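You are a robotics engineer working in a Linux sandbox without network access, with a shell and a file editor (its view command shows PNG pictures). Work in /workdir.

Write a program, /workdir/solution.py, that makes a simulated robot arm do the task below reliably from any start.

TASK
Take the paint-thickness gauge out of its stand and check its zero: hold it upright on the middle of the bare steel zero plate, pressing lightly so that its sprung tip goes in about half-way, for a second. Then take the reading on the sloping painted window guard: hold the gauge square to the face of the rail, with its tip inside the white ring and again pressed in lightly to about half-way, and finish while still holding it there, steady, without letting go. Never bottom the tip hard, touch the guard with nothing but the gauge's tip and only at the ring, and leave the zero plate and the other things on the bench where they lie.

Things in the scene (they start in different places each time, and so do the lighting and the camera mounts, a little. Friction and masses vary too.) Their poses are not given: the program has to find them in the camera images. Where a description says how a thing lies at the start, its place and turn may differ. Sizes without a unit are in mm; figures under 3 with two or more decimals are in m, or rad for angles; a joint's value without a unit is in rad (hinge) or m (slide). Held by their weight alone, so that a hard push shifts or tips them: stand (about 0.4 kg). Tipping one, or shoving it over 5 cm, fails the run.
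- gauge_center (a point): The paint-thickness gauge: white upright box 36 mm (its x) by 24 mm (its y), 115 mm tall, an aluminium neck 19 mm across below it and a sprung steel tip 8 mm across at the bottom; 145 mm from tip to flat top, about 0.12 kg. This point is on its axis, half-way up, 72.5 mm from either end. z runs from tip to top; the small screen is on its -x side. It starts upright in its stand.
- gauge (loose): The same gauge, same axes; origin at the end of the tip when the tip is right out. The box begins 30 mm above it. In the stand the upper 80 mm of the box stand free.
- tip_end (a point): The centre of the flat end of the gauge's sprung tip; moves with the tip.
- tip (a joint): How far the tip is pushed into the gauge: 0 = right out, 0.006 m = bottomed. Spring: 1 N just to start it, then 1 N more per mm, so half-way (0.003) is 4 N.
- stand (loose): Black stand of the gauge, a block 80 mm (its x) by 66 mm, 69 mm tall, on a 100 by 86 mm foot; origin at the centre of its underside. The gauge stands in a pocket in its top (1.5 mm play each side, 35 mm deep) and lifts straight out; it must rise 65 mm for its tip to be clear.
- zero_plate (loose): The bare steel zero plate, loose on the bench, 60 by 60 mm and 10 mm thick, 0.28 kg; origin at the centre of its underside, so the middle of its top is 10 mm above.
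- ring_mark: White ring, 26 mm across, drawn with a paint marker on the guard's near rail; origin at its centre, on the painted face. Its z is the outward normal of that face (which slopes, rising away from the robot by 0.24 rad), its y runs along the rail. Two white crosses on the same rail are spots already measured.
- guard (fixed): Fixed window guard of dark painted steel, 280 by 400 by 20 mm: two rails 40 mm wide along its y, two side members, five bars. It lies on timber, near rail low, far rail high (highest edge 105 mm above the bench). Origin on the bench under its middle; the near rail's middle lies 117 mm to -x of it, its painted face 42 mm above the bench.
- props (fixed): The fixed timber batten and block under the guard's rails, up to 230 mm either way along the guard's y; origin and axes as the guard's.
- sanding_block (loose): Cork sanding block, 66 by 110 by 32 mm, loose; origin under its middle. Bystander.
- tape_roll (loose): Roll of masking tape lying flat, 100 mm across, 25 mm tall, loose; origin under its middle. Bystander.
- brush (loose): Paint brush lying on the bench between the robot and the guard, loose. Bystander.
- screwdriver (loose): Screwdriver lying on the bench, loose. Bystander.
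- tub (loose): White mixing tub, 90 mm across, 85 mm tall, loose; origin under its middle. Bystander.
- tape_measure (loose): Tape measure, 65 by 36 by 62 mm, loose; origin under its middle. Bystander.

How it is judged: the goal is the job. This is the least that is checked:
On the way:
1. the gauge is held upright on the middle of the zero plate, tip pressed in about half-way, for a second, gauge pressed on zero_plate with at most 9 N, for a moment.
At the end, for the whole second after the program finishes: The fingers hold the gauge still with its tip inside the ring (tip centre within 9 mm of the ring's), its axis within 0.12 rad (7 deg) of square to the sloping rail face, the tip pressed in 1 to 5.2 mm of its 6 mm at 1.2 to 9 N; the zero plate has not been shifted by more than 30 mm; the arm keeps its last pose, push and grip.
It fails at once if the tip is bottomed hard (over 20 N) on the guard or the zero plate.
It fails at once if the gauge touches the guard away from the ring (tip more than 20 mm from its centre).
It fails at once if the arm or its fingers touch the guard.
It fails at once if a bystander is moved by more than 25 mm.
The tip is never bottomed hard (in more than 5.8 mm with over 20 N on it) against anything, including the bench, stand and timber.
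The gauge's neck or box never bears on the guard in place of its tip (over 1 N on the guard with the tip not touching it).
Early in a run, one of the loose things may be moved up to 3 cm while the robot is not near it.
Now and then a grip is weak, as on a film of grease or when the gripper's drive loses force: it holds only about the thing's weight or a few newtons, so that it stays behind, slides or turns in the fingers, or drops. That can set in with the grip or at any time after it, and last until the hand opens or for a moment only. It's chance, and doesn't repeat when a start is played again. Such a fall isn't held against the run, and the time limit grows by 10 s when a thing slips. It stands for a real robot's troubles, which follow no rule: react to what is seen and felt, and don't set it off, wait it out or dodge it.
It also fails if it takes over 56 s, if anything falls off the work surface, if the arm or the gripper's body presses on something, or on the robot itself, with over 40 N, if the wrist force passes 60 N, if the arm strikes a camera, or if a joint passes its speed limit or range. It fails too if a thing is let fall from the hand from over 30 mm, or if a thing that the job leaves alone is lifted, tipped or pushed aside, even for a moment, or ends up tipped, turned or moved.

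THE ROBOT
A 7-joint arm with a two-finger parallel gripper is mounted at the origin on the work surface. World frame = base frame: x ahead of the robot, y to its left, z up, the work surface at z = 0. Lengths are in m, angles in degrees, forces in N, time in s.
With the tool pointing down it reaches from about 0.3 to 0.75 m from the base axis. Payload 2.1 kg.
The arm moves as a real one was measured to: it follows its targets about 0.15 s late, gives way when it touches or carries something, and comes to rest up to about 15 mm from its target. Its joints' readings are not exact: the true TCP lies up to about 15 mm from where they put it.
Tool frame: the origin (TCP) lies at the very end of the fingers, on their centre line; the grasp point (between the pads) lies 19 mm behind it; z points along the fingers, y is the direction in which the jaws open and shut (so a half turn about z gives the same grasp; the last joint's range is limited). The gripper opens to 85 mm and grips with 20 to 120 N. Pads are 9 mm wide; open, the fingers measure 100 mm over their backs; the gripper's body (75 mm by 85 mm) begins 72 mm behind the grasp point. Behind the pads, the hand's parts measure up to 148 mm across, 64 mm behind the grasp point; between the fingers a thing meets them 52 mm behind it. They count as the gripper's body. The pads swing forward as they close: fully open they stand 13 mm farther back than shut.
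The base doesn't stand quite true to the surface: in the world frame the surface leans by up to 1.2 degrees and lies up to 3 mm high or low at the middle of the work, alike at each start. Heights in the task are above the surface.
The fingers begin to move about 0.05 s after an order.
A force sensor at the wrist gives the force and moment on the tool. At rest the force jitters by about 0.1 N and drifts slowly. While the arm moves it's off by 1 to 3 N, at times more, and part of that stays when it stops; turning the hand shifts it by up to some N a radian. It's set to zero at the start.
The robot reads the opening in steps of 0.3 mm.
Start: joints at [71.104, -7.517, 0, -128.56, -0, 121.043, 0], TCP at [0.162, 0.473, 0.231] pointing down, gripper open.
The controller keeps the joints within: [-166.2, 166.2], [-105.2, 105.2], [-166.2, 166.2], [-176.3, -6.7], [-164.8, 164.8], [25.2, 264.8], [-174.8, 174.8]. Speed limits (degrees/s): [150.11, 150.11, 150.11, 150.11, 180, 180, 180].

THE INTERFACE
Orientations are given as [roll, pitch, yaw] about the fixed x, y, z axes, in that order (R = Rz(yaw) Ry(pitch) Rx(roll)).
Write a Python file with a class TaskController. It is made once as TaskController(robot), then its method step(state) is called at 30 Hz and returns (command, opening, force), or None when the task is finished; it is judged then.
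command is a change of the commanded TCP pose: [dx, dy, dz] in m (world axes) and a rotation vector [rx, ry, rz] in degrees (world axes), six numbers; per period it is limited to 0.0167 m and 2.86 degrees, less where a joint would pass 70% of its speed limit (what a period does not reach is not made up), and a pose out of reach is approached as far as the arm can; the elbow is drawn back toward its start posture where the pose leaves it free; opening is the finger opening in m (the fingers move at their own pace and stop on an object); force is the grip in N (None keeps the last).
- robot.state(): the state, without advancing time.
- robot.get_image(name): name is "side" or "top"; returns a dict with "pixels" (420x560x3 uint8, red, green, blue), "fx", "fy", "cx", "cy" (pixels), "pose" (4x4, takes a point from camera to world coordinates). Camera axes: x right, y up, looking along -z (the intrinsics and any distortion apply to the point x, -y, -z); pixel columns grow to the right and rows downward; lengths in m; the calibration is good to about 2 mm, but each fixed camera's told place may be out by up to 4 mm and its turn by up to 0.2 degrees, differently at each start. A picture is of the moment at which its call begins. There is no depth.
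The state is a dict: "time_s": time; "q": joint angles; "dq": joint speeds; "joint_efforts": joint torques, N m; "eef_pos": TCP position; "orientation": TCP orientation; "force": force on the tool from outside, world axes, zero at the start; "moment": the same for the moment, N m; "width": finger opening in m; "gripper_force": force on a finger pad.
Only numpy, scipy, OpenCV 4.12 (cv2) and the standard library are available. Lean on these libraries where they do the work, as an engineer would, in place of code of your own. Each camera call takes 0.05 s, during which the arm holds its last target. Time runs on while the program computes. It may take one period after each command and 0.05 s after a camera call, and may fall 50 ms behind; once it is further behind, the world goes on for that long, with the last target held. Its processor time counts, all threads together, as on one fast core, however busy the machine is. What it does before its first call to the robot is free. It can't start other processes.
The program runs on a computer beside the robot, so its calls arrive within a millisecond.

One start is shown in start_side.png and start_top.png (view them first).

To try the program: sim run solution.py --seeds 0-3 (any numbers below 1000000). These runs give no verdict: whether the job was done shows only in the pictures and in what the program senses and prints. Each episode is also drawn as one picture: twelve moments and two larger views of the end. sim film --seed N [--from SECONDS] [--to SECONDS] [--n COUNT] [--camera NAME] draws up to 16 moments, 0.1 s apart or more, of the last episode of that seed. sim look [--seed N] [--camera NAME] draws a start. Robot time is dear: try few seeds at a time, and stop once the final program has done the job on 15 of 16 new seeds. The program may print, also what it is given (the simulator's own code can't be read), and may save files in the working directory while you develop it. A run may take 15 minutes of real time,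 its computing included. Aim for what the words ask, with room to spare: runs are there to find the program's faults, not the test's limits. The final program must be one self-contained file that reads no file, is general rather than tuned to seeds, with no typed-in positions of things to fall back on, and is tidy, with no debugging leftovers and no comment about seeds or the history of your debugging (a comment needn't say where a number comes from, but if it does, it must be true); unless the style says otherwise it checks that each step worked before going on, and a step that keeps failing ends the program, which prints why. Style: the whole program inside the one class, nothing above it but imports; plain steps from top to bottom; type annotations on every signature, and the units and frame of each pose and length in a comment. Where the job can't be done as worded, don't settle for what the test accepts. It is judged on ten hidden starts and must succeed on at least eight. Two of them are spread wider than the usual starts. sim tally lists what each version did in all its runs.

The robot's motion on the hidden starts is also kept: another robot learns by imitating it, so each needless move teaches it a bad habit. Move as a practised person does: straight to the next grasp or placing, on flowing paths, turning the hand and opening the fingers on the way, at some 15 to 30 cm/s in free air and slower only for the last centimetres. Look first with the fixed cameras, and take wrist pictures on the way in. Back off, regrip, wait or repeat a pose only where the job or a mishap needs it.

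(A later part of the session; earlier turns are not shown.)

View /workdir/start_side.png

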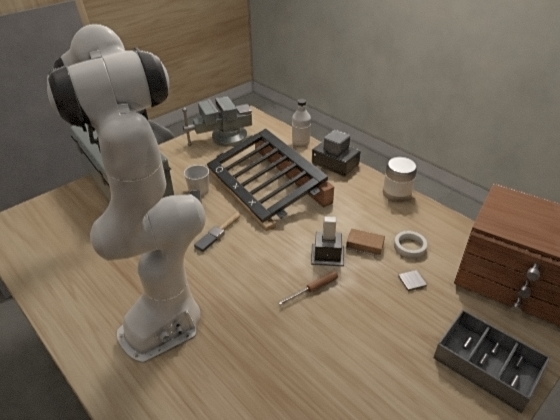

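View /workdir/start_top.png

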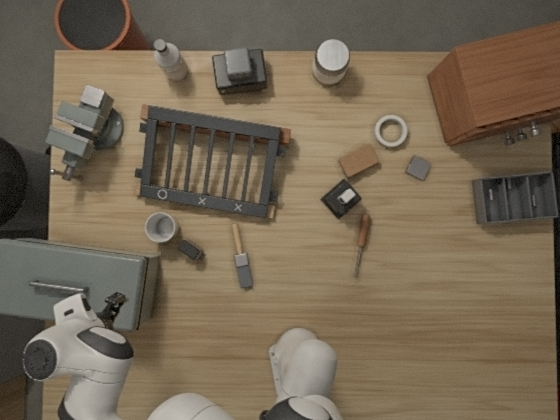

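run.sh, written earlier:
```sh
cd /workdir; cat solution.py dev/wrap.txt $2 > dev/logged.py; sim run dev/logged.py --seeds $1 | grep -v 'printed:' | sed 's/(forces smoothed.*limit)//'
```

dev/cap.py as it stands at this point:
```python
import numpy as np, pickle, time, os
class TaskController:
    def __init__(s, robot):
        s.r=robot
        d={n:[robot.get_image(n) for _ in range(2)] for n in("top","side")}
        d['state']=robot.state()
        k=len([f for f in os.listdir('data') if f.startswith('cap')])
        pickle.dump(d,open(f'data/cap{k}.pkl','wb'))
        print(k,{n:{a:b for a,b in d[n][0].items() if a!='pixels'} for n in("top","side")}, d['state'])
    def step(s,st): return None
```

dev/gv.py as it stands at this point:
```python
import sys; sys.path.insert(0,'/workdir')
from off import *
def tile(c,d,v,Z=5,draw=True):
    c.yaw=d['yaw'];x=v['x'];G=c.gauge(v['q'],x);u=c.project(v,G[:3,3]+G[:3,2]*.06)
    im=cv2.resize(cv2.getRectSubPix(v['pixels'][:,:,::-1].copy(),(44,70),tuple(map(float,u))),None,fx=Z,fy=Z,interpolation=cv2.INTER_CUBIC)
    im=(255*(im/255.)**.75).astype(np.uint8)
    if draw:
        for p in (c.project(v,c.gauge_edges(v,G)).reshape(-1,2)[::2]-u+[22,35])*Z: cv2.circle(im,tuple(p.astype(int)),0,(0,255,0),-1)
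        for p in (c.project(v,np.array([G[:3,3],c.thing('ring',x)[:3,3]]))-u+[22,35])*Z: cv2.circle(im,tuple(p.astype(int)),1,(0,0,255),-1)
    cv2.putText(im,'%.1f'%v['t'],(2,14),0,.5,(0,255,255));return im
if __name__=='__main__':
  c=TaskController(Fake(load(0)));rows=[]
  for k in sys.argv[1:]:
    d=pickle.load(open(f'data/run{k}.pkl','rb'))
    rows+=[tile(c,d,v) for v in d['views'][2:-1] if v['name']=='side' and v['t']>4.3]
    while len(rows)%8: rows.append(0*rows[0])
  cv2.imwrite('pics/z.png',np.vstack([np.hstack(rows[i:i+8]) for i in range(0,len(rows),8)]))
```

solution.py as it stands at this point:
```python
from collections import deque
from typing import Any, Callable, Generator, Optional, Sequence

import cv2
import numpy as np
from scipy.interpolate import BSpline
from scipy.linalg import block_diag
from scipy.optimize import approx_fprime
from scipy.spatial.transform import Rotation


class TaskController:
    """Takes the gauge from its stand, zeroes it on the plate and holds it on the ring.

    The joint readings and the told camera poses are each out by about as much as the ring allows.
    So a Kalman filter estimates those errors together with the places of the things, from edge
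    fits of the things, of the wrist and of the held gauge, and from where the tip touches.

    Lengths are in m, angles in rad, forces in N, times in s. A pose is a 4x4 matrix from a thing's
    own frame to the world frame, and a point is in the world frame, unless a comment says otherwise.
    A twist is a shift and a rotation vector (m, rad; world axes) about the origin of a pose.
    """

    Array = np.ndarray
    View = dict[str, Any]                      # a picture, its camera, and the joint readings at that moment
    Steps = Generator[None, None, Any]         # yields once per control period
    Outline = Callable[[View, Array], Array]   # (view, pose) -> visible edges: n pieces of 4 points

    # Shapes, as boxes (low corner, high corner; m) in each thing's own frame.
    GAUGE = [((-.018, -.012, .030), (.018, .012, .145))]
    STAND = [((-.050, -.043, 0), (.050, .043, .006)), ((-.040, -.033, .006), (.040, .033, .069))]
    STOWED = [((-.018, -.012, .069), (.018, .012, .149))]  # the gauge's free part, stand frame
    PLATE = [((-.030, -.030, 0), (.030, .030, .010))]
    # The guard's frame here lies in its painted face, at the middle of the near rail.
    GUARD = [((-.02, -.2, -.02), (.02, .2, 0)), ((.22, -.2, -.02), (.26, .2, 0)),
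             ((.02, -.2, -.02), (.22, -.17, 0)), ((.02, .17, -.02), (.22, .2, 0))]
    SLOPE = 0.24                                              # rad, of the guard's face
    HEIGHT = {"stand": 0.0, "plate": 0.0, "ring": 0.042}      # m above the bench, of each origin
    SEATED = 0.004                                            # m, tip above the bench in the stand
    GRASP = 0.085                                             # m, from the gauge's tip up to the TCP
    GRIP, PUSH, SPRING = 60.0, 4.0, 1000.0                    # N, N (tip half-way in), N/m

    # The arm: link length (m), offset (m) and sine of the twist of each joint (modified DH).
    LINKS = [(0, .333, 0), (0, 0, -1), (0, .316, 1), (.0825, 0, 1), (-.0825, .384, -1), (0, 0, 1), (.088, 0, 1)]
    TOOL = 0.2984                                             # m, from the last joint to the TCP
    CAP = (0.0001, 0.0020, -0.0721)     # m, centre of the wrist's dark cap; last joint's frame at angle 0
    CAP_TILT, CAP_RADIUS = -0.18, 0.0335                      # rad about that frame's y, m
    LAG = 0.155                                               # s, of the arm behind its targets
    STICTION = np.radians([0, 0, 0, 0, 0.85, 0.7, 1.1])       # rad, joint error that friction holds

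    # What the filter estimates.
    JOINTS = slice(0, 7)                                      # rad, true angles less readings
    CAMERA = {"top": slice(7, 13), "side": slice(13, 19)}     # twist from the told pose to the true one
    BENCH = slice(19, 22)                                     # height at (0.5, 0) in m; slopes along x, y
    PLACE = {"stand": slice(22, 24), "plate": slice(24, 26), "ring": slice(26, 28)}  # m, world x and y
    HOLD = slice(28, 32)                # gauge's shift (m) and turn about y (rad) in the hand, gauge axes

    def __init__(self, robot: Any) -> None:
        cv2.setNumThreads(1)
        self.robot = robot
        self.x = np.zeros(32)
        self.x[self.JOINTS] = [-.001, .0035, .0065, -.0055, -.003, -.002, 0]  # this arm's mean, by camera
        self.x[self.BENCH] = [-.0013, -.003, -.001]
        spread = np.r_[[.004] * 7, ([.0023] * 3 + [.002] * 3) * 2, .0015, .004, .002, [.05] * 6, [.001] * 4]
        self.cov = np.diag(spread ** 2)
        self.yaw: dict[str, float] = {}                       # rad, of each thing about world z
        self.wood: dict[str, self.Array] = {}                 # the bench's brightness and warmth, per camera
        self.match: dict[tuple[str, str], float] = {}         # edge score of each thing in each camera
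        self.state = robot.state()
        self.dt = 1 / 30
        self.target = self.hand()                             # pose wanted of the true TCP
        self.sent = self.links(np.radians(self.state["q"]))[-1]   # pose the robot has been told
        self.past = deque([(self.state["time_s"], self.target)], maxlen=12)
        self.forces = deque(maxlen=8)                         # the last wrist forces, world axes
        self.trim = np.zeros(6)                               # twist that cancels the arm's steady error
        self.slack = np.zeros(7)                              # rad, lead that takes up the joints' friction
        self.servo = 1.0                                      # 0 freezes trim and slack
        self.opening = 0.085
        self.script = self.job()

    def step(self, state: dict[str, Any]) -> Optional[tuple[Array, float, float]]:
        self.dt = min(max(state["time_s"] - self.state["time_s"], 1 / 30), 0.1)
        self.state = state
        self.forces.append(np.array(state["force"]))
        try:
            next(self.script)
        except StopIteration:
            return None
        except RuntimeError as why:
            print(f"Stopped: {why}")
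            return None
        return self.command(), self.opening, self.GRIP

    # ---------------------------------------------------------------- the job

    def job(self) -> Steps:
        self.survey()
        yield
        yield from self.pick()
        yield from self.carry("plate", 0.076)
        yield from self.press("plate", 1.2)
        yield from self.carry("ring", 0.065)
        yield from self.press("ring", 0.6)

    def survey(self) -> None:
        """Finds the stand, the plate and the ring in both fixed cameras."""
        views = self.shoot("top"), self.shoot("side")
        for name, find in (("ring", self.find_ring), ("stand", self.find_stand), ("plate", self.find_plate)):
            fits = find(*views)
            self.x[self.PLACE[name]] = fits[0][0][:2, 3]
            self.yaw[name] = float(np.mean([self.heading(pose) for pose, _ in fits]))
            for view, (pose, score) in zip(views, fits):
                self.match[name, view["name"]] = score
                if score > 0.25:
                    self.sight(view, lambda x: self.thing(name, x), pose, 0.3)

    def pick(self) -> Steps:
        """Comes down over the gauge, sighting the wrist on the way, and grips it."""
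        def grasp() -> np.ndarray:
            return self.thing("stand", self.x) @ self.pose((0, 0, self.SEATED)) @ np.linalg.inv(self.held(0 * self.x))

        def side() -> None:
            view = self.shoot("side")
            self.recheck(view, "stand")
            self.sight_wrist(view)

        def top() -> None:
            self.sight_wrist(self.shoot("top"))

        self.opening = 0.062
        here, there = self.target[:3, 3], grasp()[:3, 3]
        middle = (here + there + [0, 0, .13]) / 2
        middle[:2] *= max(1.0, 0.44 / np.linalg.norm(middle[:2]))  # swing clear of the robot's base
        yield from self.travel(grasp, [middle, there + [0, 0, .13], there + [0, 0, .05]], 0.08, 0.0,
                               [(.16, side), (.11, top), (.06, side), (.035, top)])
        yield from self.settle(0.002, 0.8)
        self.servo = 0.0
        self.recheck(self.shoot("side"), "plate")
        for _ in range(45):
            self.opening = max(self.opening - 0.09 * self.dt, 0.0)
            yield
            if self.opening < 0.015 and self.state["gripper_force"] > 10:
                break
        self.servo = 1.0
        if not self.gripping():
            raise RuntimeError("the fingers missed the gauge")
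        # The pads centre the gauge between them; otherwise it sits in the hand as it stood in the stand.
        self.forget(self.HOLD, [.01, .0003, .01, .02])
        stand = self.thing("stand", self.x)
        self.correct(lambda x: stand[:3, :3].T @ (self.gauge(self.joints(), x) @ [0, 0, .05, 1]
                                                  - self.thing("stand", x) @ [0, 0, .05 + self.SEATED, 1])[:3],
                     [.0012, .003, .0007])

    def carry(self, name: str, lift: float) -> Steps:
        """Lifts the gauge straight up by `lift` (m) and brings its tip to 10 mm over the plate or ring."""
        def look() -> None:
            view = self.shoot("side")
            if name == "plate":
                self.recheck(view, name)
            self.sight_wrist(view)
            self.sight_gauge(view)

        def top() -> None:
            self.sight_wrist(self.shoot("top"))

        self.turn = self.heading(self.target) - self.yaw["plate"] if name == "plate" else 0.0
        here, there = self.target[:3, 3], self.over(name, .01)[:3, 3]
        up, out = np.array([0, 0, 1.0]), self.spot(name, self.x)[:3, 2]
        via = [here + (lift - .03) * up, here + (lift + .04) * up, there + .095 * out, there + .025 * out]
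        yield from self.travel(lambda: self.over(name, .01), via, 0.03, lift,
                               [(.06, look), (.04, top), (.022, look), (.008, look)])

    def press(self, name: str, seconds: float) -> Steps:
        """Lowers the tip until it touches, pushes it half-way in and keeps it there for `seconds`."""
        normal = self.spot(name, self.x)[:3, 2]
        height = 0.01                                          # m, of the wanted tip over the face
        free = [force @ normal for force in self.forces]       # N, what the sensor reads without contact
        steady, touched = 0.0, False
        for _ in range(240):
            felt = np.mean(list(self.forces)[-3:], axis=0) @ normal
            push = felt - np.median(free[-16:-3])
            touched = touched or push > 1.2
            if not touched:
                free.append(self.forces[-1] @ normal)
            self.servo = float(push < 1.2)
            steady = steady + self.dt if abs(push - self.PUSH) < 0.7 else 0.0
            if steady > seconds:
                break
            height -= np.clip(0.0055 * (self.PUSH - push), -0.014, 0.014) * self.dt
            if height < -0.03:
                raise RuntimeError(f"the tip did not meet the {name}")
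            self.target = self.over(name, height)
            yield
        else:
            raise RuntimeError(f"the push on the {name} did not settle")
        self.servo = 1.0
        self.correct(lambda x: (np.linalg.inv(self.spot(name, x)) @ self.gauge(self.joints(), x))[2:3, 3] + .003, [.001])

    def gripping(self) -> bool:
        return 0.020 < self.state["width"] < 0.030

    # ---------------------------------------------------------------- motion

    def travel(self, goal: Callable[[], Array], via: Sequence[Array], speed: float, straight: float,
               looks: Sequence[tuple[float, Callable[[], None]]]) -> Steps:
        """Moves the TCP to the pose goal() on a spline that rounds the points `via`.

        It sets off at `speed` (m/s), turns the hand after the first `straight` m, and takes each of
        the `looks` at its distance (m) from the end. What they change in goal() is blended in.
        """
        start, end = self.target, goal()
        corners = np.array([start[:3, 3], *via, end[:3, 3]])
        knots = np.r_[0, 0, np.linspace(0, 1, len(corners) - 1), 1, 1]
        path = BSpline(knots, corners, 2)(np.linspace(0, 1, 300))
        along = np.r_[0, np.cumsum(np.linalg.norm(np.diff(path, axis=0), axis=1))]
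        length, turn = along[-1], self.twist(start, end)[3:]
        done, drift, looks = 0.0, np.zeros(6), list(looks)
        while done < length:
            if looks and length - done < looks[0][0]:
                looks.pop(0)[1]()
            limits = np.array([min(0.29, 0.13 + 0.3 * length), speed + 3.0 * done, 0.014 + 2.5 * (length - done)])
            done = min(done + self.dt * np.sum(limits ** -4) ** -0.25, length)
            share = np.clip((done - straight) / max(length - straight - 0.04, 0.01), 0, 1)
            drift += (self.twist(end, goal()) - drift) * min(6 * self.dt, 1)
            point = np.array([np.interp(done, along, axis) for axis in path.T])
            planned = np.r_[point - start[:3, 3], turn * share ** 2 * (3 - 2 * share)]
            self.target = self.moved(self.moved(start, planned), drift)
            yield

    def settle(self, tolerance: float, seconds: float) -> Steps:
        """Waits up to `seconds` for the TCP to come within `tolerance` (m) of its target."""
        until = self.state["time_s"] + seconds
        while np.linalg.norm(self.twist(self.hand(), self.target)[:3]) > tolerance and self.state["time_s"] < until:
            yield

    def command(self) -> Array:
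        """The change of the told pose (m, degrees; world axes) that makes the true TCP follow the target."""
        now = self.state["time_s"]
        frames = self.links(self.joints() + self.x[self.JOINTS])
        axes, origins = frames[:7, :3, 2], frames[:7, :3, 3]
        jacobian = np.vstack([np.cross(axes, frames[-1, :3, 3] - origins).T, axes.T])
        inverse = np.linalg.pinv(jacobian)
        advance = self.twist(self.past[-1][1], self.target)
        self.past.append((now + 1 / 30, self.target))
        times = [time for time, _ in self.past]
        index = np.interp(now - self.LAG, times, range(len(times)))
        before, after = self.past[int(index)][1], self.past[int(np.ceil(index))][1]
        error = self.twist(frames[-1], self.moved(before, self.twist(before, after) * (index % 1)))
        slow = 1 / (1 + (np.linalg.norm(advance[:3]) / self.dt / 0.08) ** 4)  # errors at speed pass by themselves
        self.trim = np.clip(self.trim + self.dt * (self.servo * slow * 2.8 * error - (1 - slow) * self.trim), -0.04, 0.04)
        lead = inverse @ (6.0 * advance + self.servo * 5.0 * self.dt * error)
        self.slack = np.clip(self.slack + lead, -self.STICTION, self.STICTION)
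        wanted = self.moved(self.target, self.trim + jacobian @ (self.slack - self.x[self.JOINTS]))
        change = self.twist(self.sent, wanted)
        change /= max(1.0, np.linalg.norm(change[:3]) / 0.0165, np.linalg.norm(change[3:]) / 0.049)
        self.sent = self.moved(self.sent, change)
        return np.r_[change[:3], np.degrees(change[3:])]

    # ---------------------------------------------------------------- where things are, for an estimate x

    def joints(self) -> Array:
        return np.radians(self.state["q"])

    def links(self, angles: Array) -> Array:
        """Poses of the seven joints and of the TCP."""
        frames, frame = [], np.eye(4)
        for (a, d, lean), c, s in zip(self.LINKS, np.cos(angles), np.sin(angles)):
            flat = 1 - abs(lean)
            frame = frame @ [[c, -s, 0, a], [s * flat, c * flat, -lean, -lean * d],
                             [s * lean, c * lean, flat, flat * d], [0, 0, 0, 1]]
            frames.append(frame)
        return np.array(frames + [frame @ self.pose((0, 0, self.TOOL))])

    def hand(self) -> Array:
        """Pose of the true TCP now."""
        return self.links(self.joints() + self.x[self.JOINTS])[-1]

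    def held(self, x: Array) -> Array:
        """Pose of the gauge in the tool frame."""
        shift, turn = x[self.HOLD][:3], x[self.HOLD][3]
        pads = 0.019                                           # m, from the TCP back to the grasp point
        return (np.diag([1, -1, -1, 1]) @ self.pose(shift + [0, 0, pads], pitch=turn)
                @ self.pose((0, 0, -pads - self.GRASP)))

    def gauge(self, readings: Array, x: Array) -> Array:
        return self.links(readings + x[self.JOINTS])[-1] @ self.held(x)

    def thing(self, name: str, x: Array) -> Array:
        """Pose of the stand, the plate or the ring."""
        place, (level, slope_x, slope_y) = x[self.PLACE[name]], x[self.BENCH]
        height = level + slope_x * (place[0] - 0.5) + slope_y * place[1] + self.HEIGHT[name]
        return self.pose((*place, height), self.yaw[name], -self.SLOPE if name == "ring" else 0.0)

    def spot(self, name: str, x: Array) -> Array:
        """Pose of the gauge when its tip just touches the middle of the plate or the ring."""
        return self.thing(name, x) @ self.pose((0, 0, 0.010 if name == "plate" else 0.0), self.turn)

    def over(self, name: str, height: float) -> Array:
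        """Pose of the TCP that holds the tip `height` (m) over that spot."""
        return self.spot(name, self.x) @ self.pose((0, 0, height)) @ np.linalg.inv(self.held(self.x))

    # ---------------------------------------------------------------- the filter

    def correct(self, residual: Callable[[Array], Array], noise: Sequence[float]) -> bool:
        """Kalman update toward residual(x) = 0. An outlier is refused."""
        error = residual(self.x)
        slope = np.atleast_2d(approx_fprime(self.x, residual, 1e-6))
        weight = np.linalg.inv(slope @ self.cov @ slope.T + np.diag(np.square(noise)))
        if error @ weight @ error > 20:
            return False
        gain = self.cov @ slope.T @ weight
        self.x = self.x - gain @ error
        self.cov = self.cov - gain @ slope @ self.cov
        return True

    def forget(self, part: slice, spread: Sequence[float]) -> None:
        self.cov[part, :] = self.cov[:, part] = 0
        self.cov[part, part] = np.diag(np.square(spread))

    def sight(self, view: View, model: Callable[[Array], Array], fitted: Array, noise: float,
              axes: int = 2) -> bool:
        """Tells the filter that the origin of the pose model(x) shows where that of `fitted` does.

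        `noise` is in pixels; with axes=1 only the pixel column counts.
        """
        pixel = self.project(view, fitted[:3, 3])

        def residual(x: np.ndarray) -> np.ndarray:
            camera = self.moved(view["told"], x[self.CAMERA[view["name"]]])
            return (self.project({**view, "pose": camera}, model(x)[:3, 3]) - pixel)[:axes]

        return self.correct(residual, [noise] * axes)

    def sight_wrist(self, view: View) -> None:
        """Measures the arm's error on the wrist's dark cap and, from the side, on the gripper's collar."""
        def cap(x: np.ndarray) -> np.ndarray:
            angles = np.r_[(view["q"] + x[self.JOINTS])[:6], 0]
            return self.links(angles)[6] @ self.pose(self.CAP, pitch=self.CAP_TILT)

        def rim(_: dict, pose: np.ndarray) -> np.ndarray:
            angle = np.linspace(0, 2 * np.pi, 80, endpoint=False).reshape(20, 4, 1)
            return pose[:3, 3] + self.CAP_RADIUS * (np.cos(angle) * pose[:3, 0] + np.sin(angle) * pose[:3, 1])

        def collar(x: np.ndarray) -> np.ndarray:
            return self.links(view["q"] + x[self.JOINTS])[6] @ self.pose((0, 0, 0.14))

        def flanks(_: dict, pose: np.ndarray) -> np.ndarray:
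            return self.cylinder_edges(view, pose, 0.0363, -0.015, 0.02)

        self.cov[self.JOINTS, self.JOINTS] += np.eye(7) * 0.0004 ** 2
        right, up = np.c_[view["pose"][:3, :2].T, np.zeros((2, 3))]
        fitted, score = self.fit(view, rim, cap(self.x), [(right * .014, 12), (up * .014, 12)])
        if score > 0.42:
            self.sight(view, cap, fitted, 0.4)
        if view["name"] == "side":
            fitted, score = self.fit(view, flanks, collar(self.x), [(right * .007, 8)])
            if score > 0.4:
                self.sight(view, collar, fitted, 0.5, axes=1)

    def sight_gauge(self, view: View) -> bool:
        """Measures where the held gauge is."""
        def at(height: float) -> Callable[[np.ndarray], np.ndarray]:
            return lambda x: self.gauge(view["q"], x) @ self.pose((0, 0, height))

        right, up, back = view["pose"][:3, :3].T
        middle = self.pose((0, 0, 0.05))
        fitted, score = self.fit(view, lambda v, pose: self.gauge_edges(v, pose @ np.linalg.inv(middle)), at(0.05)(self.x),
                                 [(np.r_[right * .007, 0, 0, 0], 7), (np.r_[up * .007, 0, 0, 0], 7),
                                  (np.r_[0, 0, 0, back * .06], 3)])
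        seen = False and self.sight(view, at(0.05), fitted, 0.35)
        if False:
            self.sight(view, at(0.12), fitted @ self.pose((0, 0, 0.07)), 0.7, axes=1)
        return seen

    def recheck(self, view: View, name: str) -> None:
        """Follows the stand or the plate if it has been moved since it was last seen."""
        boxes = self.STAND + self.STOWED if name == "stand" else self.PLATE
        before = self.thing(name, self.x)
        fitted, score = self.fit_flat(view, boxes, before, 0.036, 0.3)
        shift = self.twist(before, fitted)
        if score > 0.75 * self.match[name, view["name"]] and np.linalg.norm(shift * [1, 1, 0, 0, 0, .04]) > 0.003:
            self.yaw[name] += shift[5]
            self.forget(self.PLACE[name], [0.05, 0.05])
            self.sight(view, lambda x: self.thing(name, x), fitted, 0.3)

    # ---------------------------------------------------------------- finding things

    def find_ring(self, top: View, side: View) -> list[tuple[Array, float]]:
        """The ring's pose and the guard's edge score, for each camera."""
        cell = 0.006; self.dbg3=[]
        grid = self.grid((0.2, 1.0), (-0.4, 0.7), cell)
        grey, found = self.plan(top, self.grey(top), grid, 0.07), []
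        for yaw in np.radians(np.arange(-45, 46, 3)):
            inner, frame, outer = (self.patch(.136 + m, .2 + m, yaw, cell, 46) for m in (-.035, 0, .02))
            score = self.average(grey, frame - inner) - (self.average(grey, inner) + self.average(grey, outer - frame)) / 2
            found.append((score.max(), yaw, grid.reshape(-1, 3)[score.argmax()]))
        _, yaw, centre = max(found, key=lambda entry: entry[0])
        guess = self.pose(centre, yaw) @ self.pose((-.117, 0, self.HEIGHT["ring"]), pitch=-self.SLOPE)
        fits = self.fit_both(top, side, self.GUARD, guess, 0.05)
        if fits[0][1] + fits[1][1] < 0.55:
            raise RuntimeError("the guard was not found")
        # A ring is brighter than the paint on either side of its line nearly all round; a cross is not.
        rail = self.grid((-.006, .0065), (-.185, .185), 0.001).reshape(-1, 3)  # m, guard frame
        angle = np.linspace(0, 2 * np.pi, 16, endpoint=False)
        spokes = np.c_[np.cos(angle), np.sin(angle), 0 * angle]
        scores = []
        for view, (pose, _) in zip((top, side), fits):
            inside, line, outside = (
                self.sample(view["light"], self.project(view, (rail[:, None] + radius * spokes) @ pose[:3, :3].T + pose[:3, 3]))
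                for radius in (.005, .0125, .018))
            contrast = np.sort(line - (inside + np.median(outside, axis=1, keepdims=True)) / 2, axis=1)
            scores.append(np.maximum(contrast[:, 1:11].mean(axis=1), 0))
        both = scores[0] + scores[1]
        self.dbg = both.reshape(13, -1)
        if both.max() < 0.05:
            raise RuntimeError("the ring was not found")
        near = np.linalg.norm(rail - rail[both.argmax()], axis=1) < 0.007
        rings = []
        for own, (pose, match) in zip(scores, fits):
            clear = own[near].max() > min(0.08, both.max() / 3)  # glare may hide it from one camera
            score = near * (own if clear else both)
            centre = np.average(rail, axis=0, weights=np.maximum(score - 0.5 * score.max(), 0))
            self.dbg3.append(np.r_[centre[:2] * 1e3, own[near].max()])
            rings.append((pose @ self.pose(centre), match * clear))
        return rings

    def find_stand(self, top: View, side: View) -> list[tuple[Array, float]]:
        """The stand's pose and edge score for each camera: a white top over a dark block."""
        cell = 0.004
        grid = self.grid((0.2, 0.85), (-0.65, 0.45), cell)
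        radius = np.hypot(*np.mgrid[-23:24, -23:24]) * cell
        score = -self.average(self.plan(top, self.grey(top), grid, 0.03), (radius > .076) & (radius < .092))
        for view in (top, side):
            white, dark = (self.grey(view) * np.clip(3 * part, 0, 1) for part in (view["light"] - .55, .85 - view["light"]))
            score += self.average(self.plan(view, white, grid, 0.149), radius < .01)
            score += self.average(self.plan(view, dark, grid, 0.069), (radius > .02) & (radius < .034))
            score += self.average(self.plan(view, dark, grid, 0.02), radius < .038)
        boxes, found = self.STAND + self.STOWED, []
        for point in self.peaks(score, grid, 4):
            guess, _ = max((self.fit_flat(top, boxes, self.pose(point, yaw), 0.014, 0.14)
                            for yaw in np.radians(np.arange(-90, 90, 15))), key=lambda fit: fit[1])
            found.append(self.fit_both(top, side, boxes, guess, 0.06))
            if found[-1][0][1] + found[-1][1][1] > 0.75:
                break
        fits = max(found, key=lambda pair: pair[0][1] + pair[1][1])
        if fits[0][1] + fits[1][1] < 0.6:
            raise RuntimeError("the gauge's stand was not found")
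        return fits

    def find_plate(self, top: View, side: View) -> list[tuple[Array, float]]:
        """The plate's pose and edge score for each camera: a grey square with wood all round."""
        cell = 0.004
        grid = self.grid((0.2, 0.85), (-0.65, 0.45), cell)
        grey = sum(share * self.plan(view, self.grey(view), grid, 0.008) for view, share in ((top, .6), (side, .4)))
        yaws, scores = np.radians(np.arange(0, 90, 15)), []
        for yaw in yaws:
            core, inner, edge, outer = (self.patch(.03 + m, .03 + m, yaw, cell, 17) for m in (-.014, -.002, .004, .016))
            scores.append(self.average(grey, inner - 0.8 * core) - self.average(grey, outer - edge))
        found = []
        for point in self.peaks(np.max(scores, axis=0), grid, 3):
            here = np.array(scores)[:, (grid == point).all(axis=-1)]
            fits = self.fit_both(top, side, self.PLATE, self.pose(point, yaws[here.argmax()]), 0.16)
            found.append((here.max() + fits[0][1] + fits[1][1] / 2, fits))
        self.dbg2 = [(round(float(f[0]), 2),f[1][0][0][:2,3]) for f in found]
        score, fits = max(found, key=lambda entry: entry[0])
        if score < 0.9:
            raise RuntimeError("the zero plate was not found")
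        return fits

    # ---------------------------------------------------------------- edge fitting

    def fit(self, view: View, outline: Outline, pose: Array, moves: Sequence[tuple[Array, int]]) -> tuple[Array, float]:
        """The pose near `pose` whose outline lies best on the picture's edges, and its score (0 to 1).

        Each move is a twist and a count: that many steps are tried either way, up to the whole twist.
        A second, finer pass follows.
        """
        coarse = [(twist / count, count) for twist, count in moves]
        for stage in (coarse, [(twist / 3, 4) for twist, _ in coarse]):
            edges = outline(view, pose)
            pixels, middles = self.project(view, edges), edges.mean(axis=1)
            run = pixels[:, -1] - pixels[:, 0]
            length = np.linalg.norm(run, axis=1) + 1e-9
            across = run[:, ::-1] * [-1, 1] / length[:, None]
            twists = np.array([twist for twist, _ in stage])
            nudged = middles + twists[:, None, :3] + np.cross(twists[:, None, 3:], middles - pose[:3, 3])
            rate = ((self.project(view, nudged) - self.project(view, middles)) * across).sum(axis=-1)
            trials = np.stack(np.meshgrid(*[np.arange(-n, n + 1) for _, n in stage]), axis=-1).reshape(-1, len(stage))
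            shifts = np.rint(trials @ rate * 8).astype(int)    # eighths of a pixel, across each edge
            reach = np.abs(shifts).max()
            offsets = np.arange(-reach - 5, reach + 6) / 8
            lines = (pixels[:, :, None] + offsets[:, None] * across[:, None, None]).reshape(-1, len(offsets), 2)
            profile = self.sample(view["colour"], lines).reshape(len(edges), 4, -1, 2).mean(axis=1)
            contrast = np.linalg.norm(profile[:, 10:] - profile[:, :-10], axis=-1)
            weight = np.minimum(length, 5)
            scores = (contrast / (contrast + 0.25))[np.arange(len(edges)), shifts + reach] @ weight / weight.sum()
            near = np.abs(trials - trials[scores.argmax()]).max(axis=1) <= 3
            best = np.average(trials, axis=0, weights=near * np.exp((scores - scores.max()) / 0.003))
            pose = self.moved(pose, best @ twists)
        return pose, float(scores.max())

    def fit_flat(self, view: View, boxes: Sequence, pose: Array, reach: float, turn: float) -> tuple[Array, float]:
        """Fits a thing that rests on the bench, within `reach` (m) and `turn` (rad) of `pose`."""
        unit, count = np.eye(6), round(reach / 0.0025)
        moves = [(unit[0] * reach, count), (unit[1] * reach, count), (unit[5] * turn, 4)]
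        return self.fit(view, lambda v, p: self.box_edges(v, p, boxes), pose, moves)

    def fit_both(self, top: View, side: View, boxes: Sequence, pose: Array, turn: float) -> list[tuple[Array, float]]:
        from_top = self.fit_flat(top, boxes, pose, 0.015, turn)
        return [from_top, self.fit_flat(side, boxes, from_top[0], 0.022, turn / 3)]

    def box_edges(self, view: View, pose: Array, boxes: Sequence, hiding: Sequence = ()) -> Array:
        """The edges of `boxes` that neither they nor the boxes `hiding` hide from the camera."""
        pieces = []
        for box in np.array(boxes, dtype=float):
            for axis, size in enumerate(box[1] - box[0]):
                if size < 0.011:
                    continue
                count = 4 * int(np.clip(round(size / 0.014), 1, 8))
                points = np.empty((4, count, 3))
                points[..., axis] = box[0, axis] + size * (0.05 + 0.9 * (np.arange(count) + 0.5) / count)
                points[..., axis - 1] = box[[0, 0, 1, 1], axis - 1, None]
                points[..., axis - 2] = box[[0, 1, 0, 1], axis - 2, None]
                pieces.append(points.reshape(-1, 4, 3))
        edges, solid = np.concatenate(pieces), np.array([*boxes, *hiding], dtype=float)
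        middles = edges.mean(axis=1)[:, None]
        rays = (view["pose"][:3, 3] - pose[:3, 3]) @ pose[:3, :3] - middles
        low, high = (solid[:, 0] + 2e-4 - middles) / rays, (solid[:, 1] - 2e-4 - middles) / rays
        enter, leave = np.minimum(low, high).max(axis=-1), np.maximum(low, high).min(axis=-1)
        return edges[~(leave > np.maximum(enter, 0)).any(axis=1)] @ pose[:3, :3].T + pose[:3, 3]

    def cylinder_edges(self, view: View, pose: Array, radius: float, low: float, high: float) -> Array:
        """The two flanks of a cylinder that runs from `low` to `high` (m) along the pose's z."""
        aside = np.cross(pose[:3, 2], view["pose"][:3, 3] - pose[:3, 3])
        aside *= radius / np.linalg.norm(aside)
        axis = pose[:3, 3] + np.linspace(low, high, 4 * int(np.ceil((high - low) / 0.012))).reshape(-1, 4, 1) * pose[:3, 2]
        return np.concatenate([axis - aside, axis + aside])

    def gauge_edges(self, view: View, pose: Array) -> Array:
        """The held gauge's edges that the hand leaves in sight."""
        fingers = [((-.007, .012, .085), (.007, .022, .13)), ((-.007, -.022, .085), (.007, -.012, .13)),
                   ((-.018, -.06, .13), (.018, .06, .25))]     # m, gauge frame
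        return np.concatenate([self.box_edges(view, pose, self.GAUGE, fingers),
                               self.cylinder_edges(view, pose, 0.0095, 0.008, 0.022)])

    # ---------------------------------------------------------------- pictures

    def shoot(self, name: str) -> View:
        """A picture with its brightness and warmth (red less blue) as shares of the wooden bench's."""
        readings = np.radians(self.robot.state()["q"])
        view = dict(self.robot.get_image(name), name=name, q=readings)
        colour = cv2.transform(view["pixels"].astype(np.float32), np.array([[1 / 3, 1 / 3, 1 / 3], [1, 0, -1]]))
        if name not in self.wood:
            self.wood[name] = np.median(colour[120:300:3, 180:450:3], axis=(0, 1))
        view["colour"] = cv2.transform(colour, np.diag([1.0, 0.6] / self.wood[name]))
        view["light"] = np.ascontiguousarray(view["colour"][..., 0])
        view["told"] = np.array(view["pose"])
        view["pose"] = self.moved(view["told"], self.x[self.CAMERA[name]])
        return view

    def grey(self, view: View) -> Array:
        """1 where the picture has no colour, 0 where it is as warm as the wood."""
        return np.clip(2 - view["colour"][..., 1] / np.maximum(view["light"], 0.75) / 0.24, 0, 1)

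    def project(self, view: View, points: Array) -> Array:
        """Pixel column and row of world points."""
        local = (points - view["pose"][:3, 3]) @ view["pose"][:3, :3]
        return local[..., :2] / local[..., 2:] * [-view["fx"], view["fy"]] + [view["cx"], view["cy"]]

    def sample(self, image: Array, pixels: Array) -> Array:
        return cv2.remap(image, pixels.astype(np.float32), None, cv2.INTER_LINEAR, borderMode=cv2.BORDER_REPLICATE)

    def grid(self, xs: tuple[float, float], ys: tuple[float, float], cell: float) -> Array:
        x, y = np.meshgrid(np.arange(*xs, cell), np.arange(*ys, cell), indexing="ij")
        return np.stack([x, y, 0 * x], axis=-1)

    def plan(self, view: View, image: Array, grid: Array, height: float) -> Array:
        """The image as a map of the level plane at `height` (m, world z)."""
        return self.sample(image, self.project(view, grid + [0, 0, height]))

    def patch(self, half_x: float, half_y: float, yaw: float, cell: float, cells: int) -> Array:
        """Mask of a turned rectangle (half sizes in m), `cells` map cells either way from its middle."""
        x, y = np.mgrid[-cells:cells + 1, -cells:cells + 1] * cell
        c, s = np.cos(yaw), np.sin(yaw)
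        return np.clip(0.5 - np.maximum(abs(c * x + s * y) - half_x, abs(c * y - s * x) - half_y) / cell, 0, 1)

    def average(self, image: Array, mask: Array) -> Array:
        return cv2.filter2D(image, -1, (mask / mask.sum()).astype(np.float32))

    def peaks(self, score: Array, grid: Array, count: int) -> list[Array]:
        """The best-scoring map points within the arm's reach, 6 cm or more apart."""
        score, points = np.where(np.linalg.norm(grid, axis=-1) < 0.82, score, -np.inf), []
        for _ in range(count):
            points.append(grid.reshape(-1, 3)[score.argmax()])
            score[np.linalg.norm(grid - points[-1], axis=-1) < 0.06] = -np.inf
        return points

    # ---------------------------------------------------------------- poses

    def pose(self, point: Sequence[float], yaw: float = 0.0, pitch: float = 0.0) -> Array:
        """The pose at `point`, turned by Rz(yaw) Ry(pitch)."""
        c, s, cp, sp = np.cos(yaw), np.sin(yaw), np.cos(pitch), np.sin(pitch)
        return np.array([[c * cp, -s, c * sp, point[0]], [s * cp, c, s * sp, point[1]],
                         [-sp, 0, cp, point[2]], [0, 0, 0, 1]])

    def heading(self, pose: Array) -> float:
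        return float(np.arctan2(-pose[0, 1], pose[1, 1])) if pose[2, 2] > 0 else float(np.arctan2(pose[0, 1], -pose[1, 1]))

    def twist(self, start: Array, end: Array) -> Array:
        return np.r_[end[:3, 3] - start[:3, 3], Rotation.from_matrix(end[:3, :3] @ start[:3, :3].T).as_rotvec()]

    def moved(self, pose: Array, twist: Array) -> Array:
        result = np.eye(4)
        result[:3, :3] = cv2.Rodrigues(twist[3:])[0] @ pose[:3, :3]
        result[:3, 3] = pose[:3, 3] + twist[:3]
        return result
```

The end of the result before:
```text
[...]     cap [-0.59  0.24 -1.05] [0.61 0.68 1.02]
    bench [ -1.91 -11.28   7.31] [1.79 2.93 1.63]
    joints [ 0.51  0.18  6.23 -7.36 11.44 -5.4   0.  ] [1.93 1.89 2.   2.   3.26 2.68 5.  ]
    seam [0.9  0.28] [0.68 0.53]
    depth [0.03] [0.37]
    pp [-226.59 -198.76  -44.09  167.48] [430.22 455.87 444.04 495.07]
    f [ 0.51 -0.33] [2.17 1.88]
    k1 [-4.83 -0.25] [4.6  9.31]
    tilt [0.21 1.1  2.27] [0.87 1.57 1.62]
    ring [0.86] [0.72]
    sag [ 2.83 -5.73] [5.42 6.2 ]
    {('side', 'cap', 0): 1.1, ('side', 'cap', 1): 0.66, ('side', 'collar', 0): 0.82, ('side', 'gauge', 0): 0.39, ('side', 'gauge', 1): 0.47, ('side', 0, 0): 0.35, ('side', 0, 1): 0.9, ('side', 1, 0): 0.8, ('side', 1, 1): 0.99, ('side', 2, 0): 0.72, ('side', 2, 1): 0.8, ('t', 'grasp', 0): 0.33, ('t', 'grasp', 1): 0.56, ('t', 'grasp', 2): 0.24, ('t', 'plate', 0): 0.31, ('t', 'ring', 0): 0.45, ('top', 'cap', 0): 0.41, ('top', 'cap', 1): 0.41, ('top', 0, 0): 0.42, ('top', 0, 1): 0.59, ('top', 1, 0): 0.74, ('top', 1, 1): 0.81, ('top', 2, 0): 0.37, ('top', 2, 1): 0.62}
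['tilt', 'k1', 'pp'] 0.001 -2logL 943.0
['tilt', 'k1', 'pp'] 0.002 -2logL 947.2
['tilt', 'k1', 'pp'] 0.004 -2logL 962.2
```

```bash
cd /workdir; python3 - <<'E'
s=open('solution.py').read()
def rep(a,b):
    global s
    assert a in s,a
    s=s.replace(a,b)
def between(a,b,new):
    global s
    i=s.index(a);j=s.index(b,i);s=s[:i]+new+s[j:]
rep("[-.001, .0035, .0065, -.0055, -.003, -.002, 0]  # this arm's mean, by camera","[0, .0026, .0068, -.0055, .0108, -.0062, 0]  # calibrated means for this arm")
rep("[-.0013, -.003, -.001]","[-.0033, -.010, .008]                      # and for its bench")
rep("[.004] * 7","[.003] * 7"); rep(".0015, .004, .002, [.05]",".0015, .004, .003, [.05]")
rep("(0.0001, 0.0020, -0.0721) ","(-0.0007, 0.0004, -0.072) ")
rep("deque(maxlen=8) ","deque(maxlen=20)")
rep("    GRASP = 0.085                                             # m, from the gauge's tip up to the TCP\n",
"    PADS = 0.019                                              # m, from the TCP back to the grasp point\n    GRASP = 0.104                                             # m, from the gauge's tip up to the grasp point\n")
rep("# gauge's shift (m) and turn about y (rad) in the hand, gauge axes","# gauge in the hand: shift (m, its own axes), turn about the jaws (rad)")
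rep("        self.state = robot.state()\n","        self.backdrop = np.empty(0)                           # the side camera's first picture\n        self.state = robot.state()\n")
between("    def job(self)","    def survey",'''    def job(self) -> Steps:
        self.survey()
        yield
        zeroed = False
        for _ in range(4):                                     # a new try whenever the grip is lost
            if not (yield from self.pick()):
                continue
            zeroed = zeroed or (yield from self.measure("plate", 1.15, 0.010))
            if zeroed and (yield from self.measure("ring", 0.6, 0.006)):
                return
        raise RuntimeError("the fingers keep losing the gauge")

''')
between("    def pick(self)","    # ---------------------------------------------------------------- motion",'''    def pick(self) -> Steps:
        """Comes down over the gauge, sighting the wrist on the way, and grips it. True if it is held."""
        def seat(x: np.ndarray) -> np.ndarray:
            return self.thing("stand", x) @ self.pose((0, 0, self.SEATED))

        def grasp() -> np.ndarray:
            return seat(self.x) @ np.linalg.inv(self.held(self.x))

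        self.x[self.HOLD] = 0
        yield from self.open(0.062)
        here, there = self.target[:3, 3], grasp()[:3, 3]
        if np.linalg.norm((here - there)[:2]) > 0.03:
            middle = (here + there + [0, 0, .13]) / 2
            middle[:2] *= max(1.0, 0.44 / np.linalg.norm(middle[:2]))  # swing clear of the robot's base
            via, looks = [middle, there + [0, 0, .13], there + [0, 0, .05]], [(.16, "side"), (.11, "top"), (.06, "side"), (.035, "top")]
        else:
            via, looks = [(here + there) / 2], [(.06, "side")]
        for left in self.travel(grasp, via, 0.08, 0.0):
            if looks and left < looks[0][0]:
                self.look(looks.pop(0)[1], "stand")
            yield
        self.recheck(self.shoot("side"), "plate")
        for _ in range(25):                                    # off-centre jaws would push the stand
            if abs(self.twist(self.hand(), grasp())[:3] @ self.target[:3, 1]) < 0.002:
                break
            yield
        if not (yield from self.close()):
            return False
        # The pads centre the gauge between them; otherwise it sits in the hand as it stood in the stand.
        self.forget(self.HOLD, [.01, .0003, .01, .008])
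        self.correct(lambda x: (np.linalg.inv(seat(x)) @ self.gauge(self.joints(), x))[:3] @ [0, 0, .06, 1] - [0, 0, .06],
                     [.0012, .003, .0007])
        return True

    def measure(self, name: str, seconds: float, tolerance: float) -> Steps:
        """Presses the tip on the plate or the ring, within `tolerance` (m) of its middle. False if the grip is lost."""
        self.turn = self.heading(self.gauge(self.joints(), self.x)) - self.yaw[name] if name == "plate" else 0.0
        for _ in range(3):
            if not (yield from self.carry(name)) or not (yield from self.press(name, seconds)):
                return False
            self.sight_gauge(self.shoot("side"))
            miss = np.linalg.inv(self.spot(name, self.x)) @ self.gauge(self.joints(), self.x)
            if np.linalg.norm(miss[:2, 3]) < tolerance and miss[2, 2] > np.cos(0.08):
                return True
        raise RuntimeError(f"the gauge will not stay square on the middle of the {name}")

    def carry(self, name: str) -> Steps:
        """Lifts the gauge straight up and brings its tip to just over the plate or ring. False if the grip is lost."""
        def hover() -> np.ndarray:
            return self.spot(name, self.x) @ self.pose((0, 0, 0.009)) @ np.linalg.inv(self.held(self.x))

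        start = self.target = self.hand()
        here, there = start[:3, 3], hover()[:3, 3]
        up, out = np.array([0, 0, 1.0]), self.spot(name, self.x)[:3, 2]
        stowed = self.over_stand()
        if np.linalg.norm(here - there) < 0.04:
            lift, via = 0.008, [here + .018 * out, there + .012 * out]
        else:
            lift = 0.078 if stowed else 0.065
            via = [here + (lift - .03) * up, here + (lift + .04) * up, there + .095 * out, there + .025 * out]
        looks = [(.11, "side"), (.05, "top"), (.03, "side"), (.01, "side")]
        for left in self.travel(hover, via, 0.035, lift):
            risen = self.hand()[2, 3] - here[2]
            if not self.holding():
                return False
            if stowed and risen < 0.03 and self.state["gripper_force"] < self.GRIP / 2:
                yield from self.put_back(start)
                return False
            if left < 0.045 and self.push(out, list(self.forces)) > 2.5:  # the gauge has slid down and is there
                self.target = self.hand()
                break
            if stowed and risen > 0.045:                       # has it come along, and will its tip clear?
                stowed = False
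                self.sight_gauge(self.shoot("side"))
            elif looks and left < looks[0][0] and not stowed:
                self.look(looks.pop(0)[1], name)
            yield
        return True

    def press(self, name: str, seconds: float) -> Steps:
        """Lowers the tip, pushes it half-way in and keeps it there for `seconds`. False if the grip is lost.

        In a weak grip the gauge slides up between the pads until the hand itself bears on its top.
        """
        normal = self.spot(name, self.x)[:3, 2]
        free, touched = list(self.forces), False               # wrist forces from before the touch
        start = rest = self.hand()[:3, 3] @ normal             # m, TCP along the normal
        steady, until = 0.0, self.state["time_s"] + 10
        while steady < seconds:
            if not self.holding():
                return False
            height, push = self.hand()[:3, 3] @ normal, self.push(normal, free)
            if start - height > 0.07 or self.state["time_s"] > until:
                raise RuntimeError(f"no steady push on the {name}")
            touched = touched or push > 1.2
            if not touched:
                free.append(self.forces[-1])
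            self.servo = float(push < 1.2)
            steady += self.dt
            if abs(push - self.PUSH) > 0.8 or abs(height - rest) > 0.0012:
                steady, rest = 0.0, height
            speed = np.clip(0.0055 * (push - self.PUSH), -0.015, 0.015)
            self.target = self.moved(self.target, np.r_[normal * speed * self.dt, 0, 0, 0])
            yield
        self.servo = 1.0

        def gap(x: np.ndarray) -> np.ndarray:
            return (np.linalg.inv(self.spot(name, x)) @ self.gauge(self.joints(), x))[2:3, 3] + self.HALF_WAY

        if abs(gap(self.x)[0]) > 0.005:
            self.forget(self.HOLD, [.002, .0003, .03, .04])
        self.correct(gap, [.001])
        return True

    def put_back(self, start: Array) -> Steps:
        """Lowers the gauge, still in its pocket, until it stands there or the TCP is back at the pose `start`."""
        free = list(self.forces)
        while self.target[2, 3] > start[2, 3] and self.push(np.array([0, 0, 1.0]), free) < 4:
            self.target = self.moved(self.target, np.array([0, 0, -0.04 * self.dt, 0, 0, 0]))
            yield
        self.target = self.hand()

    def open(self, width: float) -> Steps:
        """Opens the fingers to `width` (m)."""
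        self.opening = width
        for _ in range(30):
            if self.state["width"] > width - 0.015:
                return
            yield
        raise RuntimeError("the fingers do not open")

    def close(self) -> Steps:
        """Closes the fingers gently. True if they hold the gauge firmly."""
        for _ in range(36):
            self.opening = max(self.opening - 0.1 * self.dt, 0.0)
            yield
            if self.opening < 0.015 and self.state["gripper_force"] > self.GRIP / 2:
                self.opening = 0.0
                return self.holding()
        return False

    def holding(self) -> bool:
        return self.opening == 0 and 0.019 < self.state["width"] < 0.030

    def over_stand(self) -> bool:
        return bool(np.linalg.norm(self.hand()[:2, 3] - self.x[self.PLACE["stand"]]) < 0.02)

    def push(self, direction: Array, free: list[Array]) -> float:
        """The force (N) along `direction`, over what the drifting sensor read in the readings `free`."""
        return float((np.mean(list(self.forces)[-3:], axis=0) - np.median(free[-17:-4], axis=0)) @ direction)

    def look(self, camera: str, name: str) -> None:
        """A picture on the way to the thing `name`: of the wrist and, from the side, of the thing and the gauge."""
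        view = self.shoot(camera)
        self.sight_wrist(view)
        if camera == "side" and name != "ring":
            self.recheck(view, name)
        if camera == "side" and self.holding():
            self.sight_gauge(view)

''')
rep("GRIP, PUSH, SPRING = 60.0, 4.0, 1000.0                    # N, N (tip half-way in), N/m","GRIP = 60.0                                               # N\n    HALF_WAY, PUSH = 0.003, 4.0                               # m the tip is to go in, N that takes")
between("    def travel(","        start, end = self.target",'''    def travel(self, goal: Callable[[], Array], via: Sequence[Array], speed: float, straight: float) -> Iterator[float]:
        """Moves the TCP's target to the pose goal(), a period at a time; gives the distance left (m).

        The path is a spline that rounds the points `via`. It sets off at `speed` (m/s) and turns the
        hand after the first `straight` m. Changes in goal() are blended in on the way.
        """
''')
rep("Generator, Optional","Generator, Iterator, Optional")
rep("""done, drift, looks = 0.0, np.zeros(6), list(looks)""","done, drift = 0.0, np.zeros(6)")
rep("""            if looks and length - done < looks[0][0]:
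                looks.pop(0)[1]()
""","")
rep("max(length - straight - 0.04, 0.01)","max(length - straight - 0.04, length / 2)")
between("            yield\n\n    def settle","    def command","            yield length - done\n\n")
rep("self.servo * 5.0 * self.dt","self.servo * 2.5 * self.dt"); rep("slow * 2.8","slow * 2.5")
between('        shift, turn = x[self.HOLD][:3]',"    def gauge(",'''        shift, turn = x[self.HOLD][:3], x[self.HOLD][3]
        return np.diag([1, -1, -1, 1]) @ self.pose((0, 0, self.PADS), pitch=turn) @ self.pose(shift - [0, 0, self.GRASP])

''')
between("    def over(self","    # ---------------------------------------------------------------- the filter","")
between("    def sight_gauge","    def recheck",'''    def sight_gauge(self, view: View) -> None:
        """Measures where the held gauge is, also if it has slid or turned between the pads."""
        pose = self.gauge(view["q"], self.x)
        slide, turn = self.x[self.HOLD][2:]
        trials = np.stack(np.meshgrid(np.arange(-.054, .015, .002) - slide, np.arange(-.36, .37, .04), (-.0025, 0, .0025)),
                          axis=-1).reshape(-1, 3)             # further slide (m), further turn (rad), m across the picture
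        pivot = np.array([0, 0, self.GRASP - slide])           # m, gauge frame

        def place(points: np.ndarray) -> np.ndarray:
            x, y, z = (points - pivot).T
            z, c, s = z + trials[:, :1], np.cos(trials[:, 1:2]), np.sin(trials[:, 1:2])
            turned = np.stack([c * x + s * z, y + 0 * z, c * z - s * x], axis=-1) + pivot
            return turned @ pose[:3, :3].T + pose[:3, 3] + trials[:, 2:, None] * view["pose"][:3, 0]

        scores = self.likeness(view, (view["pose"][:3, 3] - pose[:3, 3]) @ pose[:3, :3], place)
        near = (np.abs(trials[:, :2]) < (.0055, .05)).all(axis=1)
        slipped = scores.max() > max(scores[near].max() + 0.2, 0.5)
        if slipped:
            near = (np.abs(trials - trials[scores.argmax()])[:, :2] < (.0055, .05)).all(axis=1)
        weights = near * np.exp((scores - scores.max()) / 0.05)
        if scores[near].max() < 0.4:
            return
        seen = np.average(place(np.array([[0, 0, 0.06]]))[:, 0], axis=0, weights=weights)
        if slipped:
            self.x[self.HOLD][2:] += np.average(trials[:, :2], axis=0, weights=weights)
            self.forget(self.HOLD, [.002, .0003, .003, .03])
        self.sight(view, lambda x: self.gauge(view["q"], x) @ self.pose((0, 0, 0.06)), self.pose(seen), 0.6)

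    def likeness(self, view: View, eye: Array, place: Callable[[Array], Array]) -> Array:
        """How much the picture looks like the gauge, for each way in which place() puts its points in the world.

        `eye` is the camera's place in the gauge frame (m). The two faces toward it should be plain and
        unlike the backdrop at the bottom, with a dark seam above that; one may show the dark screen.
        """
        rows = (.036, .043, .050, .057, .064, .067, .073, .079)  # m along the gauge: five plain, three at the seam
        x, y = np.sign(eye[:2]) * (.018, .012)
        points = ([(x, u, z) for z in rows for u in (-.008, 0, .008)] + [(u, y, z) for z in rows for u in (-.014, 0, .014)]
                  + [(x, u, z) for z in (.104, .114, .124, .134, .142) for u in (-.004, 0, .004)])
        pixels = self.project(view, place(np.array(points)))
        colour = self.sample(view["colour"], pixels).reshape(len(pixels), -1, 3, 2)
        behind = self.sample(self.backdrop, pixels).reshape(colour.shape)
        shade = np.clip((colour * behind).sum(axis=-1) / (np.square(behind).sum(axis=-1) + 1e-6), 0.65, 1.05)

        def unlike(difference: np.ndarray) -> np.ndarray:
            square = np.square(difference).sum(axis=-1)
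            return (square / (square + 0.07 ** 2)).mean(axis=(1, 2))

        shares, scores = np.abs(eye[:2]) * (2, 3) / (np.abs(eye[:2]) @ (2, 3)), 0.0
        for share, first in zip(shares, (0, 8)):
            plain = slice(first, first + 5)
            paint = colour[:, plain].mean(axis=(1, 2), keepdims=True)
            light = colour[..., 0].mean(axis=2) / (paint[:, :, 0, 0] + 1e-6)
            below, seam, above = light[:, first + 5:first + 8].T
            marks = 3 * np.clip(np.minimum(below, above + 0.08) - seam, 0, 0.15) * np.exp(-((below - 1) / 0.2) ** 2)
            if first == 0:
                marks += 1.25 * np.clip(light[:, [16, 20]].min(axis=1) - light[:, 17:20].max(axis=1), 0, 0.4)
            fit = unlike(colour[:, plain] - shade[:, plain, :, None] * behind[:, plain]) - unlike(colour[:, plain] - paint)
            scores = scores + share * (fit + marks) * np.clip((paint[:, 0, 0, 0] - 0.3) / 0.15, 0, 1)
        return scores

''')
rep('''                    self.sight(view, lambda x: self.thing(name, x), pose, 0.3)
''','''                    self.sight(view, lambda x: self.thing(name, x), pose, 0.3)
        self.backdrop = views[1]["colour"].copy()              # with the stowed gauge blacked out
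        outline = self.project(views[1], self.box_edges(views[1], self.thing("stand", self.x), self.STOWED))
        cv2.fillConvexPoly(self.backdrop, cv2.convexHull(np.rint(outline).astype(np.int32).reshape(-1, 2)), 0)
''')
between("    def gauge_edges","    # ---------------------------------------------------------------- pictures","")
between("    def heading","    def twist",'''    def heading(self, pose: Array) -> float:
        """The turn (rad) of an upright pose about world z."""
        return float(np.arctan2(-pose[0, 1], pose[1, 1]))

''')
rep("        self.opening = 0.085\n","        self.opening = 0.085                                  # m\n        self.turn = 0.0                                       # rad, of the gauge about the normal of its spot\n")
open('solution.py','w').write(s)
w=open('dev/wrap.txt').read()
w=w.replace("    def step(s,st):","""    def sight_gauge(s,v):
        h=s.x[s.HOLD].copy();Base.sight_gauge(s,v);d=s.x[s.HOLD]-h
        s.ev.append((s.state['time_s'],'gauge',np.round(s.x[s.HOLD]*[1e3,1e3,1e3,57.3],1),round(float(s.best),2)))
        if abs(d[2])>.004 or abs(d[3])>.04: print('  SLIP SEEN %.1f'%s.state['time_s'],np.round(d*[1e3,1e3,1e3,57.3],1),round(float(s.best),2))
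    def likeness(s,*a):
        r=Base.likeness(s,*a);s.best=r.max();return r
    def step(s,st):
        if s.opening==0 and st['gripper_force']<30 and s.log[-1]['gripper_force']>=30: print('  WEAK %.1f'%st['time_s'],s.phase,st['gripper_force'])""")
w=w.replace("' '.join(e[2] for e in s.ev if e[1]=='PHASE' and '/' not in e[2])","[float(e[3][0]) for e in s.ev if e[1]=='correct' and len(e[3])==1],[e[3] for e in s.ev if e[1]=='correct' and len(e[3])==3],'rej',sum(e[1]=='correct' and not e[2] for e in s.ev),' '.join(e[2].split('/')[-1][:5]+'%.1f'%e[0] for e in s.ev if e[1]=='PHASE' and e[2])")
open('dev/wrap.txt','w').write(w)
g=open('dev/gv.py').read().replace("c.gauge_edges(v,G)","c.box_edges(v,G,c.GAUGE)")
open('dev/gv.py','w').write(g)
E
bash dev/run.sh 7-14 | grep -v drawn
```

```text
seed 7: ran (17.77 s, 0.33 s of it while the program computed)
  peaks : {'wrist_N': 7.14, 'joint_speed': 0.37}
    run 7 t 16.3 tip-ring mm [ 1.   0.6 -3.3] tilt 0.4 hold [-1.4  0.   0.   0. ] [1.2, -0.9] [array([0.4, 0.9, 0.5])] rej 0 pick0.5 close4.4 carry4.9 press7.8 carry10.1 press14.4
seed 8: ran (16.43 s, 0.35 s of it while the program computed)
  peaks : {'wrist_N': 6.68, 'joint_speed': 0.24}
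    run 8 t 14.9 tip-ring mm [ 1.7 -0.3 -3. ] tilt 0.2 hold [-0.6  0.1  1.1  0. ] [-0.0, 0.1] [array([0.9, 0.7, 0.5])] rej 0 pick0.5 close4.8 carry5.2 press8.0 carry10.3 press13.3
seed 9: ran (21.11 s, 0.36 s of it while the program computed)
  peaks : {'wrist_N': 7.21, 'joint_speed': 0.35}
    run 10 t 19.6 tip-ring mm [ 2.9  2.3 -2. ] tilt 0.2 hold [-0.3 -0.  -0.1  0. ] [0.3, 3.0] [array([1.4, 0.1, 0.5])] rej 0 pick0.5 close4.3 carry4.8 press7.7 carry12.4 press16.8
seed 10: ran (18.8 s, 0.35 s of it while the program computed)
  peaks : {'wrist_N': 5.82, 'joint_speed': 0.24}
      WEAK 5.1 measure:plate/carry:plate 13.209908902645111
    run 9 t 17.3 tip-ring mm [ 1.7  0.3 -2.6] tilt 0.4 hold [-0.4  0.1 -0.1  0. ] [-0.5, 0.9] [array([1.3, 1.3, 0.3]), array([ 2.3, -1.2,  1.3])] rej 0 pick0.5 close4.4 carry4.9 put_b5.1 open5.5 pick5.7 close6.0 carry6.5 press9.3 carry11.7 press15.6
seed 11: ran (19.41 s, 0.33 s of it while the program computed)
  peaks : {'wrist_N': 6.57, 'joint_speed': 0.29}
    run 13 t 17.9 tip-ring mm [ 1.9  0.8 -2.9] tilt 0.2 hold [ 0.8 -0.   1.9 -0. ] [0.4, 0.3] [array([1.5, 0.3, 0.3])] rej 0 pick0.5 close4.7 carry5.2 press7.8 carry12.4 press16.3
seed 12: ran (16.84 s, 0.33 s of it while the program computed)
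  peaks : {'wrist_N': 3.36, 'joint_speed': 0.29}
    run 11 t 15.3 tip-ring mm [ 1.5  0.8 -2.3] tilt 0.2 hold [-0.6  0.1  3.   0.2] [0.2, 1.7] [array([ 0.9, -1.3, -1.6])] rej 0 pick0.5 close5.2 carry5.7 press8.5 carry10.8 press13.8
seed 13: ran (17.04 s, 0.33 s of it while the program computed)
  peaks : {'wrist_N': 7.58, 'joint_speed': 0.39}
    run 12 t 15.5 tip-ring mm [ 3.  -1.2 -2.9] tilt 0.8 hold [ 0.3  0.   0.4 -0. ] [-0.5, 0.5] [array([ 0.9, -0.8,  0.5])] rej 0 pick0.5 close4.4 carry4.9 press7.5 carry9.9 press13.8
seed 14: ran (17.06 s, 0.34 s of it while the program computed)
  peaks : {'wrist_N': 3.62, 'joint_speed': 0.31}
    run 14 t 15.6 tip-ring mm [ 1.1  0.2 -2.8] tilt 0.1 hold [1.1 0.  1.7 0. ] [0.1, 0.5] [array([ 0.5, -1.1, -1.7])] rej 0 pick0.5 close5.3 carry5.8 press8.5 carry10.8 press13.9
8 run
```

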